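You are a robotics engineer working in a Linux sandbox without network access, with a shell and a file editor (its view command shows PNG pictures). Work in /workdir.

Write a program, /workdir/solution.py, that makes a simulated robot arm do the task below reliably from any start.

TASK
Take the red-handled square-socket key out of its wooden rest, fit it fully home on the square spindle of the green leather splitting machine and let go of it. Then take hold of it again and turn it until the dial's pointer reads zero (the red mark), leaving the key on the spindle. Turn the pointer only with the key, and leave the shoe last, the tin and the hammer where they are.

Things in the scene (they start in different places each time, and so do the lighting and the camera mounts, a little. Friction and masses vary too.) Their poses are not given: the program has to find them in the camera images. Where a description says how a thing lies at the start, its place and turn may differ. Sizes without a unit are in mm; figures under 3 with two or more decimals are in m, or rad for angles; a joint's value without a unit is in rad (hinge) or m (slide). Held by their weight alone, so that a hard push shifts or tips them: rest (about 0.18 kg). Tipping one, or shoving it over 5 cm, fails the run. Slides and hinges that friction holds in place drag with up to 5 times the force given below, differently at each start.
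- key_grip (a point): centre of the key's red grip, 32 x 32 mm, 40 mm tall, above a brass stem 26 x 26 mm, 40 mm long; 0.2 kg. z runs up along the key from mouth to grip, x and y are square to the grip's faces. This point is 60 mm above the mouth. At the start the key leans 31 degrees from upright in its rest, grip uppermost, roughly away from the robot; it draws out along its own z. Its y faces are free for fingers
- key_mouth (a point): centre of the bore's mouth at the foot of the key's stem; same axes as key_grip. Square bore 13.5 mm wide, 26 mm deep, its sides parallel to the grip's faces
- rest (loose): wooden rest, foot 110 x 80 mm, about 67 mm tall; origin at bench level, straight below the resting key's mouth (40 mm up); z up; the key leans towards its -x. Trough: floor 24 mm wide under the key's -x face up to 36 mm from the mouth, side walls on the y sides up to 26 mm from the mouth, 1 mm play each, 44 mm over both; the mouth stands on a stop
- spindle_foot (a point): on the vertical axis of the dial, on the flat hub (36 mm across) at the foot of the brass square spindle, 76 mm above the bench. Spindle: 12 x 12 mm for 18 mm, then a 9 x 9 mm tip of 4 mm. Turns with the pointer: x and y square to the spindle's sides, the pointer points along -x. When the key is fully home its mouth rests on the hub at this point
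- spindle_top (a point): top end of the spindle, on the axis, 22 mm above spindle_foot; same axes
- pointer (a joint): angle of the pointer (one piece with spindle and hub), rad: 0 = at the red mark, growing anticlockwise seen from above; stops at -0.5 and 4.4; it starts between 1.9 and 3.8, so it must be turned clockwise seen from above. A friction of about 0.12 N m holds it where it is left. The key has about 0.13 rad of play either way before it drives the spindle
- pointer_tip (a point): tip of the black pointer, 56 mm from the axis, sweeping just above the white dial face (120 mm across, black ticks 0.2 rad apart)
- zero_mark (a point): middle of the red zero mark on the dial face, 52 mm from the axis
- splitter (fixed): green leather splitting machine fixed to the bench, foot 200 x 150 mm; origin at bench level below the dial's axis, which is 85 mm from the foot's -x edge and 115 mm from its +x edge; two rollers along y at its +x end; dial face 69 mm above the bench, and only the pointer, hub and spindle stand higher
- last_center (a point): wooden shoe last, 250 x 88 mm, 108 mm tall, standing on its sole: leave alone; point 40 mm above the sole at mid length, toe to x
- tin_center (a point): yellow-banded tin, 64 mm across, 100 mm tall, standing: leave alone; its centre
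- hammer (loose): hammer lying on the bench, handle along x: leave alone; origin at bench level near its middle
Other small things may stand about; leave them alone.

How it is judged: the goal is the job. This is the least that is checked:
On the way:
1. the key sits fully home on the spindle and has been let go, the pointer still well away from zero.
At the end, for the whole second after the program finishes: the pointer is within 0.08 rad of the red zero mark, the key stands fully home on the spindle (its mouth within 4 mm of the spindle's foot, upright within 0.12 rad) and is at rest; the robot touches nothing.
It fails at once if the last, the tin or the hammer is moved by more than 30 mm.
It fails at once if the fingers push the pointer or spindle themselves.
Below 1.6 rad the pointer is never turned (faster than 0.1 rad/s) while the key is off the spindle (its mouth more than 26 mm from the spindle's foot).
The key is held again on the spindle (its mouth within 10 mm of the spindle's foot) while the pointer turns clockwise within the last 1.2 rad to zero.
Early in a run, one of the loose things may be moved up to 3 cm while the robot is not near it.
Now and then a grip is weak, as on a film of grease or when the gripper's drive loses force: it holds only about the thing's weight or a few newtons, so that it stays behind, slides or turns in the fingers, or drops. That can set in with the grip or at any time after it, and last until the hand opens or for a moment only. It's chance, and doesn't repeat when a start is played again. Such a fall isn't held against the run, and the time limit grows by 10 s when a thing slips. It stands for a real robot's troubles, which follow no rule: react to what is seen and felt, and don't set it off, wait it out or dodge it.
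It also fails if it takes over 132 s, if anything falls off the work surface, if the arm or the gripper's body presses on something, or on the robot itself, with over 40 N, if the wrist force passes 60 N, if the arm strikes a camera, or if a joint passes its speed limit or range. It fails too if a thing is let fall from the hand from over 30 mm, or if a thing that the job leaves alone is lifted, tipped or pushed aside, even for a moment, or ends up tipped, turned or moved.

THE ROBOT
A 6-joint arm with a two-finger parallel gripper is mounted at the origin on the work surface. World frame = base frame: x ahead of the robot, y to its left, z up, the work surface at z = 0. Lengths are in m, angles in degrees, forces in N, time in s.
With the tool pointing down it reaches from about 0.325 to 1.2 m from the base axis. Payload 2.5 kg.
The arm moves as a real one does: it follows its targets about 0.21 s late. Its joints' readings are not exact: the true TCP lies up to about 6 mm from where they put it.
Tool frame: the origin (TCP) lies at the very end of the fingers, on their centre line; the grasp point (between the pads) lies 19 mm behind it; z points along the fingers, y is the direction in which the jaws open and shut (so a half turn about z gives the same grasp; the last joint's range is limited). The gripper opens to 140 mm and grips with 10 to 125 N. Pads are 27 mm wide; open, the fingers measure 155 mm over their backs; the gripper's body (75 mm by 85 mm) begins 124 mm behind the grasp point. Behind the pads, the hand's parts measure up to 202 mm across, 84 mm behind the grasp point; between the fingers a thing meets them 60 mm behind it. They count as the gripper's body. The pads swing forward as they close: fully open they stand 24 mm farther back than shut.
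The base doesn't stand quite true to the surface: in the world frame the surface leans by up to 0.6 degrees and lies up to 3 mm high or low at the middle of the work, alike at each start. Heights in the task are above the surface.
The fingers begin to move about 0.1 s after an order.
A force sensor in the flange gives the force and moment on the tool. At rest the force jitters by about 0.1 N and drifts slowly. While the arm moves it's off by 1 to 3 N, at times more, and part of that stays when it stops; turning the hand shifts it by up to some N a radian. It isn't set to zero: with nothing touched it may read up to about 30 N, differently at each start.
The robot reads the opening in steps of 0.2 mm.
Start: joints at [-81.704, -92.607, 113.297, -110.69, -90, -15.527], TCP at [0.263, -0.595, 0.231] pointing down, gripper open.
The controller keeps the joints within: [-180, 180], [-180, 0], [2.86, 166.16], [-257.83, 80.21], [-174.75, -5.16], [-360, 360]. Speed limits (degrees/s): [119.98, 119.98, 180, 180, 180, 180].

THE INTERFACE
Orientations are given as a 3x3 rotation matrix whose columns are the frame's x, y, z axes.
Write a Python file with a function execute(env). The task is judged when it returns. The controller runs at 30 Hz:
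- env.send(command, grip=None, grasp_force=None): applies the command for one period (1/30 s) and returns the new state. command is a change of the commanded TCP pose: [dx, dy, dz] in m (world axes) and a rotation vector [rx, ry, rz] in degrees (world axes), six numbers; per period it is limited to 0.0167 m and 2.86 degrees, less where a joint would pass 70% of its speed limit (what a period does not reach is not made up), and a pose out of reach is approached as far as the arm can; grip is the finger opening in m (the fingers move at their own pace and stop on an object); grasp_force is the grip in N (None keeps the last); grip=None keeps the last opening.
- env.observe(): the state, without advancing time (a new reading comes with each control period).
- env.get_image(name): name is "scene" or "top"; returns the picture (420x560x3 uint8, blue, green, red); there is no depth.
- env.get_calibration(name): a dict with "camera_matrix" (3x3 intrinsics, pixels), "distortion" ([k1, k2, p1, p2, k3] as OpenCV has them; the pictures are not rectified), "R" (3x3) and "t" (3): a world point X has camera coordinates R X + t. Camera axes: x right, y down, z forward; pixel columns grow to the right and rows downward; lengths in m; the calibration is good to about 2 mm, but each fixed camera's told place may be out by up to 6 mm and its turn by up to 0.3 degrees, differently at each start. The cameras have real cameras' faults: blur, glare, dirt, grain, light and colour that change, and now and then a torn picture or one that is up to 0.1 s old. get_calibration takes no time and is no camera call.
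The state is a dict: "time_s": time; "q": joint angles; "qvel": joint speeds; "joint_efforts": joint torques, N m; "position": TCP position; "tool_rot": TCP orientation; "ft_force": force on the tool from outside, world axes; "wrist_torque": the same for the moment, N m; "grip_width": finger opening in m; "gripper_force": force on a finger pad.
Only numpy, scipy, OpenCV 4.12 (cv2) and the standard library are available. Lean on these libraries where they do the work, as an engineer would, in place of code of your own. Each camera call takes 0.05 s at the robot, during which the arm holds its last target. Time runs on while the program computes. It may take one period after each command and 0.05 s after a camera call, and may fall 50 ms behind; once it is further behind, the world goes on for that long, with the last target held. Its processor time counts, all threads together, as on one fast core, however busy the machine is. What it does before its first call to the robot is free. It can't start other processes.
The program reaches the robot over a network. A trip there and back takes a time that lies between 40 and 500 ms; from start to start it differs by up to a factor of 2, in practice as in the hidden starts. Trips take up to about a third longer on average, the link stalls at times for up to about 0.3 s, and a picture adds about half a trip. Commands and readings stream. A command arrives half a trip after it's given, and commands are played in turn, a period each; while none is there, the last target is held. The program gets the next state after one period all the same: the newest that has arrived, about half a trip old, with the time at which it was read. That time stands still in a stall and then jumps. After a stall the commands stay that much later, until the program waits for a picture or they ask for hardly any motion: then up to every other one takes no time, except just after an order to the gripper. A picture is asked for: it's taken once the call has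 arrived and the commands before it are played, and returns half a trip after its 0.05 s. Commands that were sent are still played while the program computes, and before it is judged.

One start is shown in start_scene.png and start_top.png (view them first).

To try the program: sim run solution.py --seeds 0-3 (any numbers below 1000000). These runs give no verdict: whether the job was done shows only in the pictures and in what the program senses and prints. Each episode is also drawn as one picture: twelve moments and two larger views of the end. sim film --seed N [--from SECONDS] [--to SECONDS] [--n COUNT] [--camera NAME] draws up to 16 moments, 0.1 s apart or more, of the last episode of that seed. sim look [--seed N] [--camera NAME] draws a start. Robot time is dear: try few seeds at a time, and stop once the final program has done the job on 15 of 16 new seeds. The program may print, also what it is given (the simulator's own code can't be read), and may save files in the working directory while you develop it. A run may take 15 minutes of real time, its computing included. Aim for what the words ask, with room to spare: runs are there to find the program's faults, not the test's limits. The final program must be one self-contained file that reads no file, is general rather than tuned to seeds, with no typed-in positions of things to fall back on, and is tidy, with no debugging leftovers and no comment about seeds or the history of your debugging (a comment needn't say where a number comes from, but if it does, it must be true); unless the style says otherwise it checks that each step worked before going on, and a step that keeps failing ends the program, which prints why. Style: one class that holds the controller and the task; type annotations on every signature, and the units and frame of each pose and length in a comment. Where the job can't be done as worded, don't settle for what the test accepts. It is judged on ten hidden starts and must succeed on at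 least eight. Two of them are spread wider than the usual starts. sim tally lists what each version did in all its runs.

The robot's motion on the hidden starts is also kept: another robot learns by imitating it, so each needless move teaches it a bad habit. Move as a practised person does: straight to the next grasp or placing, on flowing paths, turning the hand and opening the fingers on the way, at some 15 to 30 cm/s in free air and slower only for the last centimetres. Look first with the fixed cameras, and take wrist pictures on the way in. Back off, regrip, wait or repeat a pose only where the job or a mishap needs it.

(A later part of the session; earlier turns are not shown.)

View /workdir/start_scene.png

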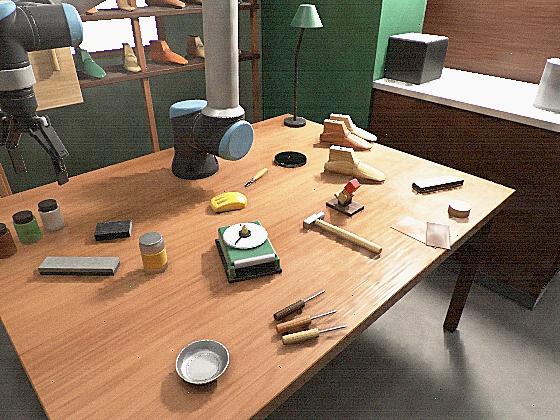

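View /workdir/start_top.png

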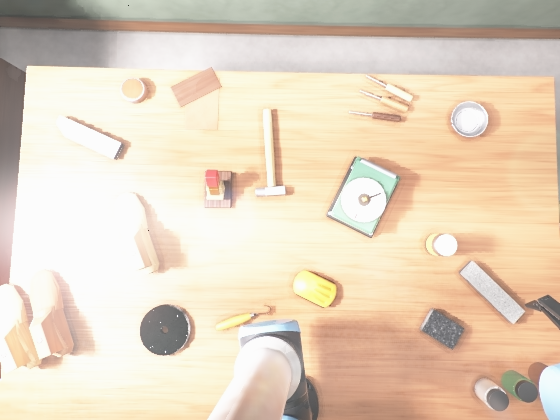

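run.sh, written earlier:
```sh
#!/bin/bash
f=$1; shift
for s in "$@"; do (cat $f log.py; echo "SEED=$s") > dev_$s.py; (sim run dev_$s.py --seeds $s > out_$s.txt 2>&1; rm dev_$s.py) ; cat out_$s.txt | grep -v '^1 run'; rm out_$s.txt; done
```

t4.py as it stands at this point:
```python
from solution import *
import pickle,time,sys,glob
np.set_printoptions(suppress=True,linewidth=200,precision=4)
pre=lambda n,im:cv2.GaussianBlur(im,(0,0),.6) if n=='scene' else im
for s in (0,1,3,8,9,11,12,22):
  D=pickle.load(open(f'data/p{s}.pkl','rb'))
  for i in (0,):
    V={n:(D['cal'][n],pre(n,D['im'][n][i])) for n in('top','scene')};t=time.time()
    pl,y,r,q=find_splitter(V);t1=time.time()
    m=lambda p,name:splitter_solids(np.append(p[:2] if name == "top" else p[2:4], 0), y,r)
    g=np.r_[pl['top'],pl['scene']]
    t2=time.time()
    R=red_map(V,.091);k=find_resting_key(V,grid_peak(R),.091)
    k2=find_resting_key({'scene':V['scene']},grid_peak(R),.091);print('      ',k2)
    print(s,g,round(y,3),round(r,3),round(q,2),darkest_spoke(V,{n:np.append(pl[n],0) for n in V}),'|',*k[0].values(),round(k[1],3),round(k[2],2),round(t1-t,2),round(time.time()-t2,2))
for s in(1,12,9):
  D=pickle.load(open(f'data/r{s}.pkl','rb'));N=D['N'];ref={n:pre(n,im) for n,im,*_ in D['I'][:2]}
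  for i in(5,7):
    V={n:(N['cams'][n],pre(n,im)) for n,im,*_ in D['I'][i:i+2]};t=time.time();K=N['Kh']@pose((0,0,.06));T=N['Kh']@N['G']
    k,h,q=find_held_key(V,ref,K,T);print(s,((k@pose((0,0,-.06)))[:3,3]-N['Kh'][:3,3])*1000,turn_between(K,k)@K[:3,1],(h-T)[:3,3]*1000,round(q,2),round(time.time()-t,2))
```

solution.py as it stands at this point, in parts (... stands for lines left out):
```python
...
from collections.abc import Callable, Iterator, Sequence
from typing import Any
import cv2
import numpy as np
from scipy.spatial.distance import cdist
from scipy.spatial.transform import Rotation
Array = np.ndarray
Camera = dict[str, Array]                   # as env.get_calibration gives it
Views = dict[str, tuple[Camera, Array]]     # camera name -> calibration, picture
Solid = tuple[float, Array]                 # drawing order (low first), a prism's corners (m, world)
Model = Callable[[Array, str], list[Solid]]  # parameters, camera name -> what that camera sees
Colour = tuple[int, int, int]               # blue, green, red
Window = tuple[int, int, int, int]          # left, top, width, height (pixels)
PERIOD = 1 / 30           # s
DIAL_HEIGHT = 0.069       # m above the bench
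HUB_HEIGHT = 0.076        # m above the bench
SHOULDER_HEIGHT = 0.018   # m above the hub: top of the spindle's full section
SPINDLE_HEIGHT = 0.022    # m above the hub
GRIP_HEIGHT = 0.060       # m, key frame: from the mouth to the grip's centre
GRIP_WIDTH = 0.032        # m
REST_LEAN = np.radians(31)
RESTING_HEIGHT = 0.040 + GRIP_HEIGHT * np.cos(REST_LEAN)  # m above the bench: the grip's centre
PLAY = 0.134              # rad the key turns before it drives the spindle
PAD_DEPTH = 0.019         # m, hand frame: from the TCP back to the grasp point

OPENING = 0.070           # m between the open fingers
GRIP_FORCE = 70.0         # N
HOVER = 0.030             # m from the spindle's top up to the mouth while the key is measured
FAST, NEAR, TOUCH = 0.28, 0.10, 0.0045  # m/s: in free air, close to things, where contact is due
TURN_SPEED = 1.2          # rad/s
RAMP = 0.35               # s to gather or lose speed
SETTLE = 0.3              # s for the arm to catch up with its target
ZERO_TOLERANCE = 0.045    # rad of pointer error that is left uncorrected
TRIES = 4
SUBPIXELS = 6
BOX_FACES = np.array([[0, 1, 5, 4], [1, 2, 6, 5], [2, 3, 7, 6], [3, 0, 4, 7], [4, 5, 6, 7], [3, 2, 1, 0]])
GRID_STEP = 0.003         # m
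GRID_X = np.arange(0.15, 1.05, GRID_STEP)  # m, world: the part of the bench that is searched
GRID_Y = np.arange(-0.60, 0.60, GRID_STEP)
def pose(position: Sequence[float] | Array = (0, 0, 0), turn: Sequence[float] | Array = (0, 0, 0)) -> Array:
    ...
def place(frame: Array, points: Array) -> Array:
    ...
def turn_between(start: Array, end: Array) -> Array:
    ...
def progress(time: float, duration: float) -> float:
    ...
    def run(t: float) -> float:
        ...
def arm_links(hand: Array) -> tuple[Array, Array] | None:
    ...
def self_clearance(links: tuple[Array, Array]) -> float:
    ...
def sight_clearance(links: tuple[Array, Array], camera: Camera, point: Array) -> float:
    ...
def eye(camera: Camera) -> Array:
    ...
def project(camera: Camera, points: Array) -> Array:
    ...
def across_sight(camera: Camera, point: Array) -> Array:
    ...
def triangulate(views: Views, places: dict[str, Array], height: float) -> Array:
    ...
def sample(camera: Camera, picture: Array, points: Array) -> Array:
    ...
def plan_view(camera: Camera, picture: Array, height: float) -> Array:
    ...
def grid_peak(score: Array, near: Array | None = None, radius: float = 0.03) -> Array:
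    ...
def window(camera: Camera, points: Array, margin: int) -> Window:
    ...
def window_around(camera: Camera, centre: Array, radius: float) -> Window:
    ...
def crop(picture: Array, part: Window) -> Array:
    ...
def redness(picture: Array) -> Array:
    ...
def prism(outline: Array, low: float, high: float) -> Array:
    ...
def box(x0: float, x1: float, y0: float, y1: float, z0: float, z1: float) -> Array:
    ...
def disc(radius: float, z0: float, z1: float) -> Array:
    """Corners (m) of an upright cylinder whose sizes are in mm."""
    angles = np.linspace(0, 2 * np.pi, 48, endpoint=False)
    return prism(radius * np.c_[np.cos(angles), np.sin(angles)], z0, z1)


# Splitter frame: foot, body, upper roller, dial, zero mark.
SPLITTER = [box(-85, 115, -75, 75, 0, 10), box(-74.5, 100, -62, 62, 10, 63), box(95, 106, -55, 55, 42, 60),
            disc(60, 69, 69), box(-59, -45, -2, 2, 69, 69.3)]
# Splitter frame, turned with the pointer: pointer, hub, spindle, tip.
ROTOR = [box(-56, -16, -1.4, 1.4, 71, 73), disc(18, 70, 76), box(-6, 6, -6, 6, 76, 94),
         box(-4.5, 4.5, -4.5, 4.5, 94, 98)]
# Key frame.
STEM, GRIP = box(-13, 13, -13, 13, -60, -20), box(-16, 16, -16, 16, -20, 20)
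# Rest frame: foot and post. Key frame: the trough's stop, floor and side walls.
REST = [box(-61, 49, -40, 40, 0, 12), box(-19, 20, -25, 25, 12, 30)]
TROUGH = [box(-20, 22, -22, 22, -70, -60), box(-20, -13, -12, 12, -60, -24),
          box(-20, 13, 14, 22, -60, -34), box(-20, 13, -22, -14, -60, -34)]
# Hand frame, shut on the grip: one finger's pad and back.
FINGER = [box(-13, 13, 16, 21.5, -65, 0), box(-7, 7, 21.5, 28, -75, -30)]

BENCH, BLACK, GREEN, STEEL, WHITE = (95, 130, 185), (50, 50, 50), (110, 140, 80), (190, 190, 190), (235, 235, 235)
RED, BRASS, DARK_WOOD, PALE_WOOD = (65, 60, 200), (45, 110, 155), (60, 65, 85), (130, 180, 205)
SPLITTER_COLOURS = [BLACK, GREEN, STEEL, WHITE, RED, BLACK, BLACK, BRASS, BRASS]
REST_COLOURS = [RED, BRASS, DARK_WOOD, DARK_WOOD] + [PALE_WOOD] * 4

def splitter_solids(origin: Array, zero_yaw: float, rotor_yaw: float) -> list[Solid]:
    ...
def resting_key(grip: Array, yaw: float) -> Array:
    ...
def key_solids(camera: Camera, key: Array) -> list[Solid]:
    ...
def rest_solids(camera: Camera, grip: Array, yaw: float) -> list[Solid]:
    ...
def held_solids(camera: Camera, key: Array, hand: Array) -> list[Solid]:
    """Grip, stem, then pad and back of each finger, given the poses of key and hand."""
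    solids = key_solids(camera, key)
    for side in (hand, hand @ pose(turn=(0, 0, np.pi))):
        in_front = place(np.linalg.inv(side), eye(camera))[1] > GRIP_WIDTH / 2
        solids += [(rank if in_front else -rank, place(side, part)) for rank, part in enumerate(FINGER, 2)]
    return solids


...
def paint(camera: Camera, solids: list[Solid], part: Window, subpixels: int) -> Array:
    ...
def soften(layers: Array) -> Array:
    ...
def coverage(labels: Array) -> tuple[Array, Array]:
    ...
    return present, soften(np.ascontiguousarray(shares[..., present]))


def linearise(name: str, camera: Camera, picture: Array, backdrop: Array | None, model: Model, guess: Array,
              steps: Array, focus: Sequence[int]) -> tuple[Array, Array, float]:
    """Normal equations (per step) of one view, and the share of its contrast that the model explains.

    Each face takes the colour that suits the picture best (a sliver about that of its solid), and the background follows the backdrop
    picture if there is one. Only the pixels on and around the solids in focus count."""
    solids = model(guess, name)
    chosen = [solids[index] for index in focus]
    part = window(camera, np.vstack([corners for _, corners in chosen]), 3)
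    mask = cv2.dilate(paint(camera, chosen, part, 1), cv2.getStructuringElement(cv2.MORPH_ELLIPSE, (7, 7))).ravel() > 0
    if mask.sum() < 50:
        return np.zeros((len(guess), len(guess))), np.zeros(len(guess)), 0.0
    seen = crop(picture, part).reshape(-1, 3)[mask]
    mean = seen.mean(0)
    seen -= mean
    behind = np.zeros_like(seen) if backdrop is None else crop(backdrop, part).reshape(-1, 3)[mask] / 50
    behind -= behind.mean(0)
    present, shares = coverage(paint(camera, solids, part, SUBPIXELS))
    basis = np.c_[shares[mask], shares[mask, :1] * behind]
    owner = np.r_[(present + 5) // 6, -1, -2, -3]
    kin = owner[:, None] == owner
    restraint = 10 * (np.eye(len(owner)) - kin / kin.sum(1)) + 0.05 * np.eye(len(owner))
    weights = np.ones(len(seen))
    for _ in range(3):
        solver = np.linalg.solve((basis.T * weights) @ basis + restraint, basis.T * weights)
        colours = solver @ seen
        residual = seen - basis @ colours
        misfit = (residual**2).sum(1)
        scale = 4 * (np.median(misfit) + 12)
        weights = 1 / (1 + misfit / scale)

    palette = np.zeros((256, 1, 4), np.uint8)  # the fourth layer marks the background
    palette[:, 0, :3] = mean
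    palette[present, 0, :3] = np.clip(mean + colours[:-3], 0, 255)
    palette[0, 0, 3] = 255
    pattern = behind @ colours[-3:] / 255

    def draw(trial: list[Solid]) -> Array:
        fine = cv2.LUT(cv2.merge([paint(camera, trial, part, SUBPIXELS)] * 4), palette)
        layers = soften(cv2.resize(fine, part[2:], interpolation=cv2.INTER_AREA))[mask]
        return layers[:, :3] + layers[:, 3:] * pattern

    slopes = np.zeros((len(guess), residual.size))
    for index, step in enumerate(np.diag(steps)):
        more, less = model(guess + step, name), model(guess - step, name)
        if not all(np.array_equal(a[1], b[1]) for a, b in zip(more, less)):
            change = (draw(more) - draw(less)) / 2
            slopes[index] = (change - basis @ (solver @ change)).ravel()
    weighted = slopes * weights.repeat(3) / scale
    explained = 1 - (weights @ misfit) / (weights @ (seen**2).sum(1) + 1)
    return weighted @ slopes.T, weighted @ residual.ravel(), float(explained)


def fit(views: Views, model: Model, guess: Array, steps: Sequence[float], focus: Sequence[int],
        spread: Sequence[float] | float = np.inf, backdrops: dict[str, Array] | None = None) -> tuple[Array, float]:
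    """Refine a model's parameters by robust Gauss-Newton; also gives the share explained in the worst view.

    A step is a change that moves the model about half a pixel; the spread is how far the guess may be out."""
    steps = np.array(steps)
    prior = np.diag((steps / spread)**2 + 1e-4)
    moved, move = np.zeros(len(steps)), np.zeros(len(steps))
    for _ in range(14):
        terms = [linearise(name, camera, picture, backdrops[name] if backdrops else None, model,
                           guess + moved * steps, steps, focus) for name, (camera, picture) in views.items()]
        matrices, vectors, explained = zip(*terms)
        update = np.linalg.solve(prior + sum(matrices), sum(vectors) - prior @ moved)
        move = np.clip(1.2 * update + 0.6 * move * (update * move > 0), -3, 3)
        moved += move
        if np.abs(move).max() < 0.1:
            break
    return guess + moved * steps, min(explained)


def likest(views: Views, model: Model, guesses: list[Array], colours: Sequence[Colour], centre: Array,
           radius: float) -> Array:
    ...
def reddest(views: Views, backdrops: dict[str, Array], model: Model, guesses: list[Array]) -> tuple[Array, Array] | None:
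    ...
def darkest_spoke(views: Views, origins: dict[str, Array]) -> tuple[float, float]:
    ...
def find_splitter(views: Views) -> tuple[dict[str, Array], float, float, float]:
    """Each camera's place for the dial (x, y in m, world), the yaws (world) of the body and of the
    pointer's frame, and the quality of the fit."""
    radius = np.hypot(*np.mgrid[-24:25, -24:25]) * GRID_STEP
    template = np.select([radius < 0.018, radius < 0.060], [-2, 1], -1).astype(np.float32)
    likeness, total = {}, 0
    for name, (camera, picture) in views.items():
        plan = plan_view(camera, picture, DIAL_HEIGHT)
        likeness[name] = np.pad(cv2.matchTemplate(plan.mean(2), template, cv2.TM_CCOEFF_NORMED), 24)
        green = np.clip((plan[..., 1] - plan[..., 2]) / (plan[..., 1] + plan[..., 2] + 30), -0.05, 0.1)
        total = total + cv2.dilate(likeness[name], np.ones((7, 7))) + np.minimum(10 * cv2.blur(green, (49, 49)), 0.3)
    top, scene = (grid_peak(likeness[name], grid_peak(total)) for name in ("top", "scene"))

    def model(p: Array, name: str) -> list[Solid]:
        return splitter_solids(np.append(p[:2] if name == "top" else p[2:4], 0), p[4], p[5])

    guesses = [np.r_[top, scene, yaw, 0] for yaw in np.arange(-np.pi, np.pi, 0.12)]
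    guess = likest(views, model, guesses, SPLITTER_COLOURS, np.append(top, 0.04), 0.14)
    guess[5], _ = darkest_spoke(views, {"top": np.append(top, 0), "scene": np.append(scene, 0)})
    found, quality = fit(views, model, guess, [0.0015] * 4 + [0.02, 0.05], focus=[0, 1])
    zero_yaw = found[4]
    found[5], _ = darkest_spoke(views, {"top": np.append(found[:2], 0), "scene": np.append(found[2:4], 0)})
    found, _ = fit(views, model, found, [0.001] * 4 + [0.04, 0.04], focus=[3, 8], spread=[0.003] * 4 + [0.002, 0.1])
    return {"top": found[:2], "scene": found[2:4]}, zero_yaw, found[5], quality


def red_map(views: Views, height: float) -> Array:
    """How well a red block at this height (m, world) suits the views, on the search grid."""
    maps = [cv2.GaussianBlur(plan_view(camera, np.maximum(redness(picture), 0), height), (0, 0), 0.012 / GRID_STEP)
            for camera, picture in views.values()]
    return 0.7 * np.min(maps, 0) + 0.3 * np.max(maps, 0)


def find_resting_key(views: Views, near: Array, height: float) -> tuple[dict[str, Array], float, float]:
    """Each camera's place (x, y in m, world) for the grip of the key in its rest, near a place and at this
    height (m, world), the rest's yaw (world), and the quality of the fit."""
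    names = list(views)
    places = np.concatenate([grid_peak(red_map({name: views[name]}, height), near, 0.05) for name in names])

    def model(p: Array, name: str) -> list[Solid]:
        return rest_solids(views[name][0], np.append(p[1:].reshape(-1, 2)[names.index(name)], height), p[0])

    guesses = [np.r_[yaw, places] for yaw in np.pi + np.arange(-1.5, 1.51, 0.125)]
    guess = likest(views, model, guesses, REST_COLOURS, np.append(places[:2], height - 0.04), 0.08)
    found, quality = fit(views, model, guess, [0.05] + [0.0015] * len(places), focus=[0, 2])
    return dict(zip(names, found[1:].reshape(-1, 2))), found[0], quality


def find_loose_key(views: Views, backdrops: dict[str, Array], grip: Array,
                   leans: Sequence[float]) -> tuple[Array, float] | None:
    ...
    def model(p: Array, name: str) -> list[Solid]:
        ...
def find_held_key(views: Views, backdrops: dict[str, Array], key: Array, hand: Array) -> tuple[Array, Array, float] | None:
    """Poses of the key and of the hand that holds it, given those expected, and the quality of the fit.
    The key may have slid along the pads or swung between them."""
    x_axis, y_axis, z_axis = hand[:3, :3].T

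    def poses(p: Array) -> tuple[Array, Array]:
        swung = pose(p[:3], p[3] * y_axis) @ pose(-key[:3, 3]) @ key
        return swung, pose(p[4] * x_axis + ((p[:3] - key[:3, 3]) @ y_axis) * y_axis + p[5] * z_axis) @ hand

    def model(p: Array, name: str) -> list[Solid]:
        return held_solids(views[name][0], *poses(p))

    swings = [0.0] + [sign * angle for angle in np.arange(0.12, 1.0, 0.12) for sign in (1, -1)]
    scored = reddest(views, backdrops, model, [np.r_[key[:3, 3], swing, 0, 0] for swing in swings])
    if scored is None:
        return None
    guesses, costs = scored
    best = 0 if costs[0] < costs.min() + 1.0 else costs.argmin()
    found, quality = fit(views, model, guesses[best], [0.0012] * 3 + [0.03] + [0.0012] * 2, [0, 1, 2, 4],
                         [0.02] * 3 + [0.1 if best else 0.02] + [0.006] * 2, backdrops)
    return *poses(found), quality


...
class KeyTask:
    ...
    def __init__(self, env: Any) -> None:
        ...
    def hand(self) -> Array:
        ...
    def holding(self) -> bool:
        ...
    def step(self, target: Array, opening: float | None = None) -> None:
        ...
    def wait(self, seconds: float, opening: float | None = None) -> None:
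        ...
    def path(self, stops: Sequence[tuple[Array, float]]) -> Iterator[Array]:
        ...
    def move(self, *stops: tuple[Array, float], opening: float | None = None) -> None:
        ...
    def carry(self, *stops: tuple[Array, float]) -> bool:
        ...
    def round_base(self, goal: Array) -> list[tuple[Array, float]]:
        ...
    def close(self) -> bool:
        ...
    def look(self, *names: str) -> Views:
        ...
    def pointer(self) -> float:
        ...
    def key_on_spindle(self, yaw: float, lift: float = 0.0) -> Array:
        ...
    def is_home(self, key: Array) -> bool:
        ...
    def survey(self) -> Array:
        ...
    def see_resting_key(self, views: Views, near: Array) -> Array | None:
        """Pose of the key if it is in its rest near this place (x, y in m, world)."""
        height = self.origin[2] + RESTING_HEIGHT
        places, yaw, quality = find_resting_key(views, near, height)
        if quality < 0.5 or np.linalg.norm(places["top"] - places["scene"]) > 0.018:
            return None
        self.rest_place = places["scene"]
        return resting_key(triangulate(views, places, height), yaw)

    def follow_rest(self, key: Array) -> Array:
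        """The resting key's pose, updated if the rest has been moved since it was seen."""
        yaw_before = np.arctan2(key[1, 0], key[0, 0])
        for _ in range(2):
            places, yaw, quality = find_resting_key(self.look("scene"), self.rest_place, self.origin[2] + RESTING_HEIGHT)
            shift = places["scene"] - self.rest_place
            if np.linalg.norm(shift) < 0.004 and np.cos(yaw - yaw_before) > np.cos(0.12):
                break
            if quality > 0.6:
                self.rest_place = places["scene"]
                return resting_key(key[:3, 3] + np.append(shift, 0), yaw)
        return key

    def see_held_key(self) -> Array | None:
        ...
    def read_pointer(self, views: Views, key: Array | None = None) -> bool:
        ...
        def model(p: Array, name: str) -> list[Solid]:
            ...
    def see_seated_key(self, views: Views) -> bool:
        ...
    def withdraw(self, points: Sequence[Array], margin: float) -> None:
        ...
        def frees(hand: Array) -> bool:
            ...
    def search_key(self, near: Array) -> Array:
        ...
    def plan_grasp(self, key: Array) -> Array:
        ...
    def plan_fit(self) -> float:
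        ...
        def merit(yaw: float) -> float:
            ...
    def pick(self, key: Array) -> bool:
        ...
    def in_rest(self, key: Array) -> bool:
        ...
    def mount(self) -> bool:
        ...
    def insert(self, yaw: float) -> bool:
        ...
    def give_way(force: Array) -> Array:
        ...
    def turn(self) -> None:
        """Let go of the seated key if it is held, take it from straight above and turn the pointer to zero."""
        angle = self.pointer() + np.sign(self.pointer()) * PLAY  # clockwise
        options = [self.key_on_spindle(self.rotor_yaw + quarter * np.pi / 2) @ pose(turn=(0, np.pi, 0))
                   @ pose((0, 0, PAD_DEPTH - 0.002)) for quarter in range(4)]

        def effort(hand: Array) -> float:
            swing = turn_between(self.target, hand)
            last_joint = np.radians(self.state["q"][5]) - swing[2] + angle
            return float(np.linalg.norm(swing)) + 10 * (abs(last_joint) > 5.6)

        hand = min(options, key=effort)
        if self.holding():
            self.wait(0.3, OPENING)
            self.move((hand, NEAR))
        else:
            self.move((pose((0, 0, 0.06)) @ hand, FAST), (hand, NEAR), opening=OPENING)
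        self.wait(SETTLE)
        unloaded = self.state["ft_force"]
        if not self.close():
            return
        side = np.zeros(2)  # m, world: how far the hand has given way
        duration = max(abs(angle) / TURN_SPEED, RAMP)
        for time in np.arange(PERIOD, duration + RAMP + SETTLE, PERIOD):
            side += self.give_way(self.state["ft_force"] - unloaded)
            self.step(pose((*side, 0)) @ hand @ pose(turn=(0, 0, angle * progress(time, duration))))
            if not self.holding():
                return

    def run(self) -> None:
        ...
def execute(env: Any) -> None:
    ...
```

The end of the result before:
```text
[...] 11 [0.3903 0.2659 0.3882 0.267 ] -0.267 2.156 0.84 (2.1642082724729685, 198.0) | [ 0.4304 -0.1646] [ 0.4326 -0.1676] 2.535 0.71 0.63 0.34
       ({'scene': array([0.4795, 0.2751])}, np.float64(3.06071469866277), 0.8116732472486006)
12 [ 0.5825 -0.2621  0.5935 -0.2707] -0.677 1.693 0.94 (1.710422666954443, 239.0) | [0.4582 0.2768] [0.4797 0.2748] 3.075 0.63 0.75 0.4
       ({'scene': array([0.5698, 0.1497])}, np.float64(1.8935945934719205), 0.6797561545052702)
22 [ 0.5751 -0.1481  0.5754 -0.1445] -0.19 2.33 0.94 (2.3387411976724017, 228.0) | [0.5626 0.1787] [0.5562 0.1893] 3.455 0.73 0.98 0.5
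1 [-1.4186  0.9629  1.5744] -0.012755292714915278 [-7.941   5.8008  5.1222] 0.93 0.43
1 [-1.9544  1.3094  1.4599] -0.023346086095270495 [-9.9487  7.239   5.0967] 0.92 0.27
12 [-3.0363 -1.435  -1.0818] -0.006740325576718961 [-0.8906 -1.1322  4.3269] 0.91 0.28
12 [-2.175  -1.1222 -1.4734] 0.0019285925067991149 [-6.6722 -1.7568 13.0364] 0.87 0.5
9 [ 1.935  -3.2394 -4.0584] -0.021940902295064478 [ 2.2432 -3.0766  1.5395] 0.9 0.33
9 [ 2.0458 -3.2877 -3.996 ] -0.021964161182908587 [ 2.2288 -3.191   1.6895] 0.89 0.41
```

```bash
cd /workdir; python3 - <<'E'
s=open('solution.py').read()
def rep(a,b):
    global s
    assert a in s,a
    s=s.replace(a,b)
rep("steps: Array, focus: Sequence[int]) -> tuple","steps: Array, focus: Sequence[int], tie: float) -> tuple")
rep("10 * (np.eye","tie * (np.eye")
rep("""    Each face takes the colour that suits the picture best (a sliver about that of its solid), and the background follows the backdrop
    picture if there is one. Only the pixels on and around the solids in focus count.""","""    Each face takes the colour that suits the picture best, tied to that of its solid with the weight
    of some pixels; the background follows the backdrop picture if there is one. Only the pixels on
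    and around the solids in focus count.""")
rep("backdrops: dict[str, Array] | None = None) -> tuple[Array, float]:","backdrops: dict[str, Array] | None = None,\n        tie: float = 0.3) -> tuple[Array, float]:")
rep("steps, focus) for name","steps, focus, tie) for name")
rep("[0.002, 0.1])","[0.002, 0.1],\n                   tie=10)")
rep("[0.02, 0.05], focus=[0, 1])","[0.02, 0.05], focus=[0, 1], tie=10)")
rep("near: Array, height: float) -> tuple[dict[str, Array], float, float]:","near: Array, height: float,\n                     yaws: Array) -> tuple[dict[str, Array], float, float]:")
rep("the rest's yaw (world), and the quality","the rest's yaw (world), about one of those given, and the quality")
rep("for yaw in np.pi + np.arange(-1.5, 1.51, 0.125)]","for yaw in yaws]")
rep("find_resting_key(views, near, height)","find_resting_key(views, near, height, np.pi + np.arange(-1.5, 1.51, 0.125))")
rep("""find_resting_key(self.look("scene"), self.rest_place, self.origin[2] + RESTING_HEIGHT)""","""find_resting_key(self.look("scene"), self.rest_place, self.origin[2] + RESTING_HEIGHT,
                                                    yaw_before + np.linspace(-0.4, 0.4, 7))""")
rep("for quarter in range(4)]\n\n        def effort","for quarter in range(4)]\n        if self.holding():\n            # The jaws have centred the hand along their own axis only: crosswise, they feel the other error.\n            options = [hand for hand in options if abs(hand[:3, 1] @ self.target[:3, 1]) < 0.7]\n\n        def effort")
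rep("PAD_DEPTH - 0.002","PAD_DEPTH - 0.003")
rep("OPENING = 0.070","OPENING = 0.075")
open('solution.py','w').write(s)
t=open('t4.py').read()
t=t.replace("k=find_resting_key(V,grid_peak(R),.091)","k=find_resting_key(V,grid_peak(R),.091,np.pi+np.arange(-1.5,1.51,.125))").replace("grid_peak(R),.091);print","grid_peak(R),.091,k[1]+np.linspace(-.4,.4,7));print")
open('t4.py','w').write(t)
E
OMP_NUM_THREADS=1 python3 t4.py
```

```text
       ({'scene': array([ 0.6044, -0.0754])}, np.float64(3.3793577352892203), 0.8672569038569884)
0 [0.4524 0.2063 0.4289 0.2243] -0.315 1.634 0.92 (1.6406094968746698, 185.0) | [ 0.6206 -0.0863] [ 0.6043 -0.0757] 3.392 0.86 1.04 0.57
       ({'scene': array([0.669 , 0.2061])}, np.float64(2.683490022263929), 0.9036880895913706)
1 [ 0.5376 -0.1112  0.5452 -0.1228] 0.665 4.074 0.94 (4.084070449666731, 230.0) | [0.663  0.2159] [0.6689 0.2062] 2.696 0.81 1.01 0.62
       ({'scene': array([0.5714, 0.0966])}, np.float64(2.429023952530608), 0.9152921620423454)
3 [ 0.5369 -0.0821  0.5376 -0.08  ] 0.051 3.055 0.95 (3.036872898470133, 222.0) | [0.5759 0.0978] [0.5715 0.0967] 2.43 0.71 0.98 0.52
       ({'scene': array([ 0.5256, -0.2926])}, np.float64(2.7178487580691733), 0.8903308309535807)
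8 [0.5719 0.1711 0.5812 0.1667] 0.138 2.41 0.93 (2.4085543677521746, 184.0) | [ 0.5129 -0.2897] [ 0.5257 -0.2924] 2.707 0.86 1.2 0.63
       ({'scene': array([0.4706, 0.1509])}, np.float64(3.597083369549078), 0.9487952487119959)
9 [ 0.5424 -0.0633  0.5277 -0.0597] 0.15 3.641 0.88 (3.6302848441482056, 177.0) | [0.4844 0.137 ] [0.4704 0.1511] 3.624 0.63 0.96 0.29
       ({'scene': array([ 0.4328, -0.1672])}, np.float64(2.5309066935301243), 0.937111579397519)
11 [0.3903 0.2659 0.3882 0.267 ] -0.267 2.156 0.84 (2.1642082724729685, 198.0) | [ 0.4322 -0.1619] [ 0.4327 -0.1672] 2.53 0.77 0.71 0.45
       ({'scene': array([0.4802, 0.2741])}, np.float64(3.0500919219510894), 0.8790499546941103)
12 [ 0.5825 -0.2621  0.5935 -0.2707] -0.677 1.693 0.94 (1.710422666954443, 239.0) | [0.4712 0.2843] [0.4798 0.2743] 3.089 0.76 0.91 0.57
       ({'scene': array([0.5562, 0.1888])}, np.float64(3.4341714518340645), 0.8152168263437665)
22 [ 0.5751 -0.1481  0.5754 -0.1445] -0.19 2.33 0.94 (2.3387411976724017, 228.0) | [0.5617 0.1782] [0.5559 0.1894] 3.455 0.82 1.12 0.35
1 [-1.7627  1.113   1.3826] -0.017770579661944973 [-10.1361   7.3238   3.9575] 0.93 0.37
1 [-1.7411  1.2338  1.4405] -0.021629352676047972 [-10.3732   7.6365  10.287 ] 0.92 0.37
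12 [-3.9614 -1.3371 -1.3882] -0.01936142980908123 [-3.2205 -1.2325  7.6609] 0.93 0.39
12 [-4.0825 -1.3332 -1.4854] -0.02224012282466604 [-3.2302 -1.2129  7.7664] 0.93 0.42
9 [ 1.5955 -3.1871 -4.5326] -0.03766290801517741 [-0.1803 -4.1255  9.9187] 0.9 0.39
9 [ 1.7862 -3.2713 -4.3279] -0.03560984691813028 [-1.5507 -5.0347 12.2263] 0.9 0.4
```

```bash
cd /workdir; python3 - <<'E'
s=open('solution.py').read()
def rep(a,b):
    global s
    assert a in s,a
    s=s.replace(a,b)
rep("""one finger's pad and back.
FINGER = [box(-13, 13, 16, 21.5, -65, 0), box(-7, 7, 21.5, 28, -75, -30)]""","""one finger's tip, shank and back.
FINGER = [box(-13, 13, 16, 22, -25, 0), box(-13, 13, 16, 22, -100, -25), box(-9, 9, 22, 29, -100, -28)]""")
rep("then pad and back of each","then tip, shank and back of each")
rep("[0, 1, 2, 4]","[0, 1, 2, 5]")
open('solution.py','w').write(s)
E
sed -i 's/^for s in (0,1,3,8,9,11,12,22):/for s in ():/' t4.py; python3 t4.py; ./run.sh solution.py 1 12 9
```

```text
1 [-2.1198  1.2865  1.3747] -0.023194571884413318 [-7.4617  5.2488  1.6744] 0.95 0.46
1 [-1.9405  1.3622  1.3405] -0.02585257318311849 [-7.0635  5.1621  1.1649] 0.95 0.43
12 [-4.6184 -1.1279 -1.6112] -0.026279664076038992 [-0.9273 -0.6071  4.14  ] 0.96 0.28
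12 [-4.5721 -1.1707 -1.6314] -0.02772677317704609 [-0.5218 -0.5992  3.5816] 0.96 0.3
9 [ 1.4052 -3.1334 -4.6076] -0.035022943921413315 [ 3.8075 -1.8638  3.6261] 0.89 0.28
9 [ 1.4819 -3.1758 -4.515 ] -0.034785380229132995 [ 3.6186 -2.0467  3.8978] 0.91 0.31
seed 1: stopped at 22.71 s: the force at the wrist passed 60 N (22.71 s, 1.05 s of it while the program computed)
  peaks (forces smoothed over 0.04 s; joint_speed as a share of its limit): {'wrist_N': 60.03, 'joint_speed': 0.39}
seed 1 drawn, picture: /workdir/pics/film_12_1.png
seed 12: ran (64.82 s, 1.68 s of it while the program computed)
  peaks (forces smoothed over 0.04 s; joint_speed as a share of its limit): {'wrist_N': 33.5, 'joint_speed': 0.43}
  printed:
    seated [-2.30829004  1.505126   -1.85658551] 0.9993886035684979 0.9607525086906558
    The pointer reads 0.124 rad; going on.
    seated [-1.9900436   1.43430367 -1.77131301] 0.9994677938941045 0.9577592601178606
    The pointer reads 0.092 rad; going on.
    seated [-2.02011031  1.29770252 -1.53554698] 0.9991825405955422 0.9582811539603494
    The pointer reads 0.091 rad; going on.
    seated [-2.03730401  1.38723249 -1.6940176 ] 0.999333229098481 0.958488771450633
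    The pointer reads 0.091 rad; going on.
    seated [-2.05529392  1.45588211 -1.69963255] 0.9991311218983628 0.9585393181419143
    The pointer reads 0.091 rad; going on.
    seated [-1.96673274  1.18433624 -1.47891499] 0.9993320130687144 0.9575840813623593
    The pointer reads 0.091 rad; going on.
    Stopped: the key could not be fitted and turned to zero.
seed 12 drawn, picture: /workdir/pics/film_13_12.png
seed 9: ran (39.05 s, 1.37 s of it while the program computed)
  peaks (forces smoothed over 0.04 s; joint_speed as a share of its limit): {'wrist_N': 24.38, 'joint_speed': 0.42}
  printed:
    seated [-0.37401922  0.30860563 -1.4455538 ] 0.9997861772876919 0.9311861956246665
    The pointer reads 0.054 rad; going on.
    seated [-1.28457686  0.71646842 -1.75213532] 0.99948275689495 0.9462952239463815
    The pointer reads 0.046 rad; going on.
    seated [-0.95610106  0.67655735 -1.61013299] 0.9993605533443443 0.9383532585556024
    Done: the key is home and the pointer reads 0.041 rad.
seed 9 drawn, picture: /workdir/pics/film_14_9.png
```

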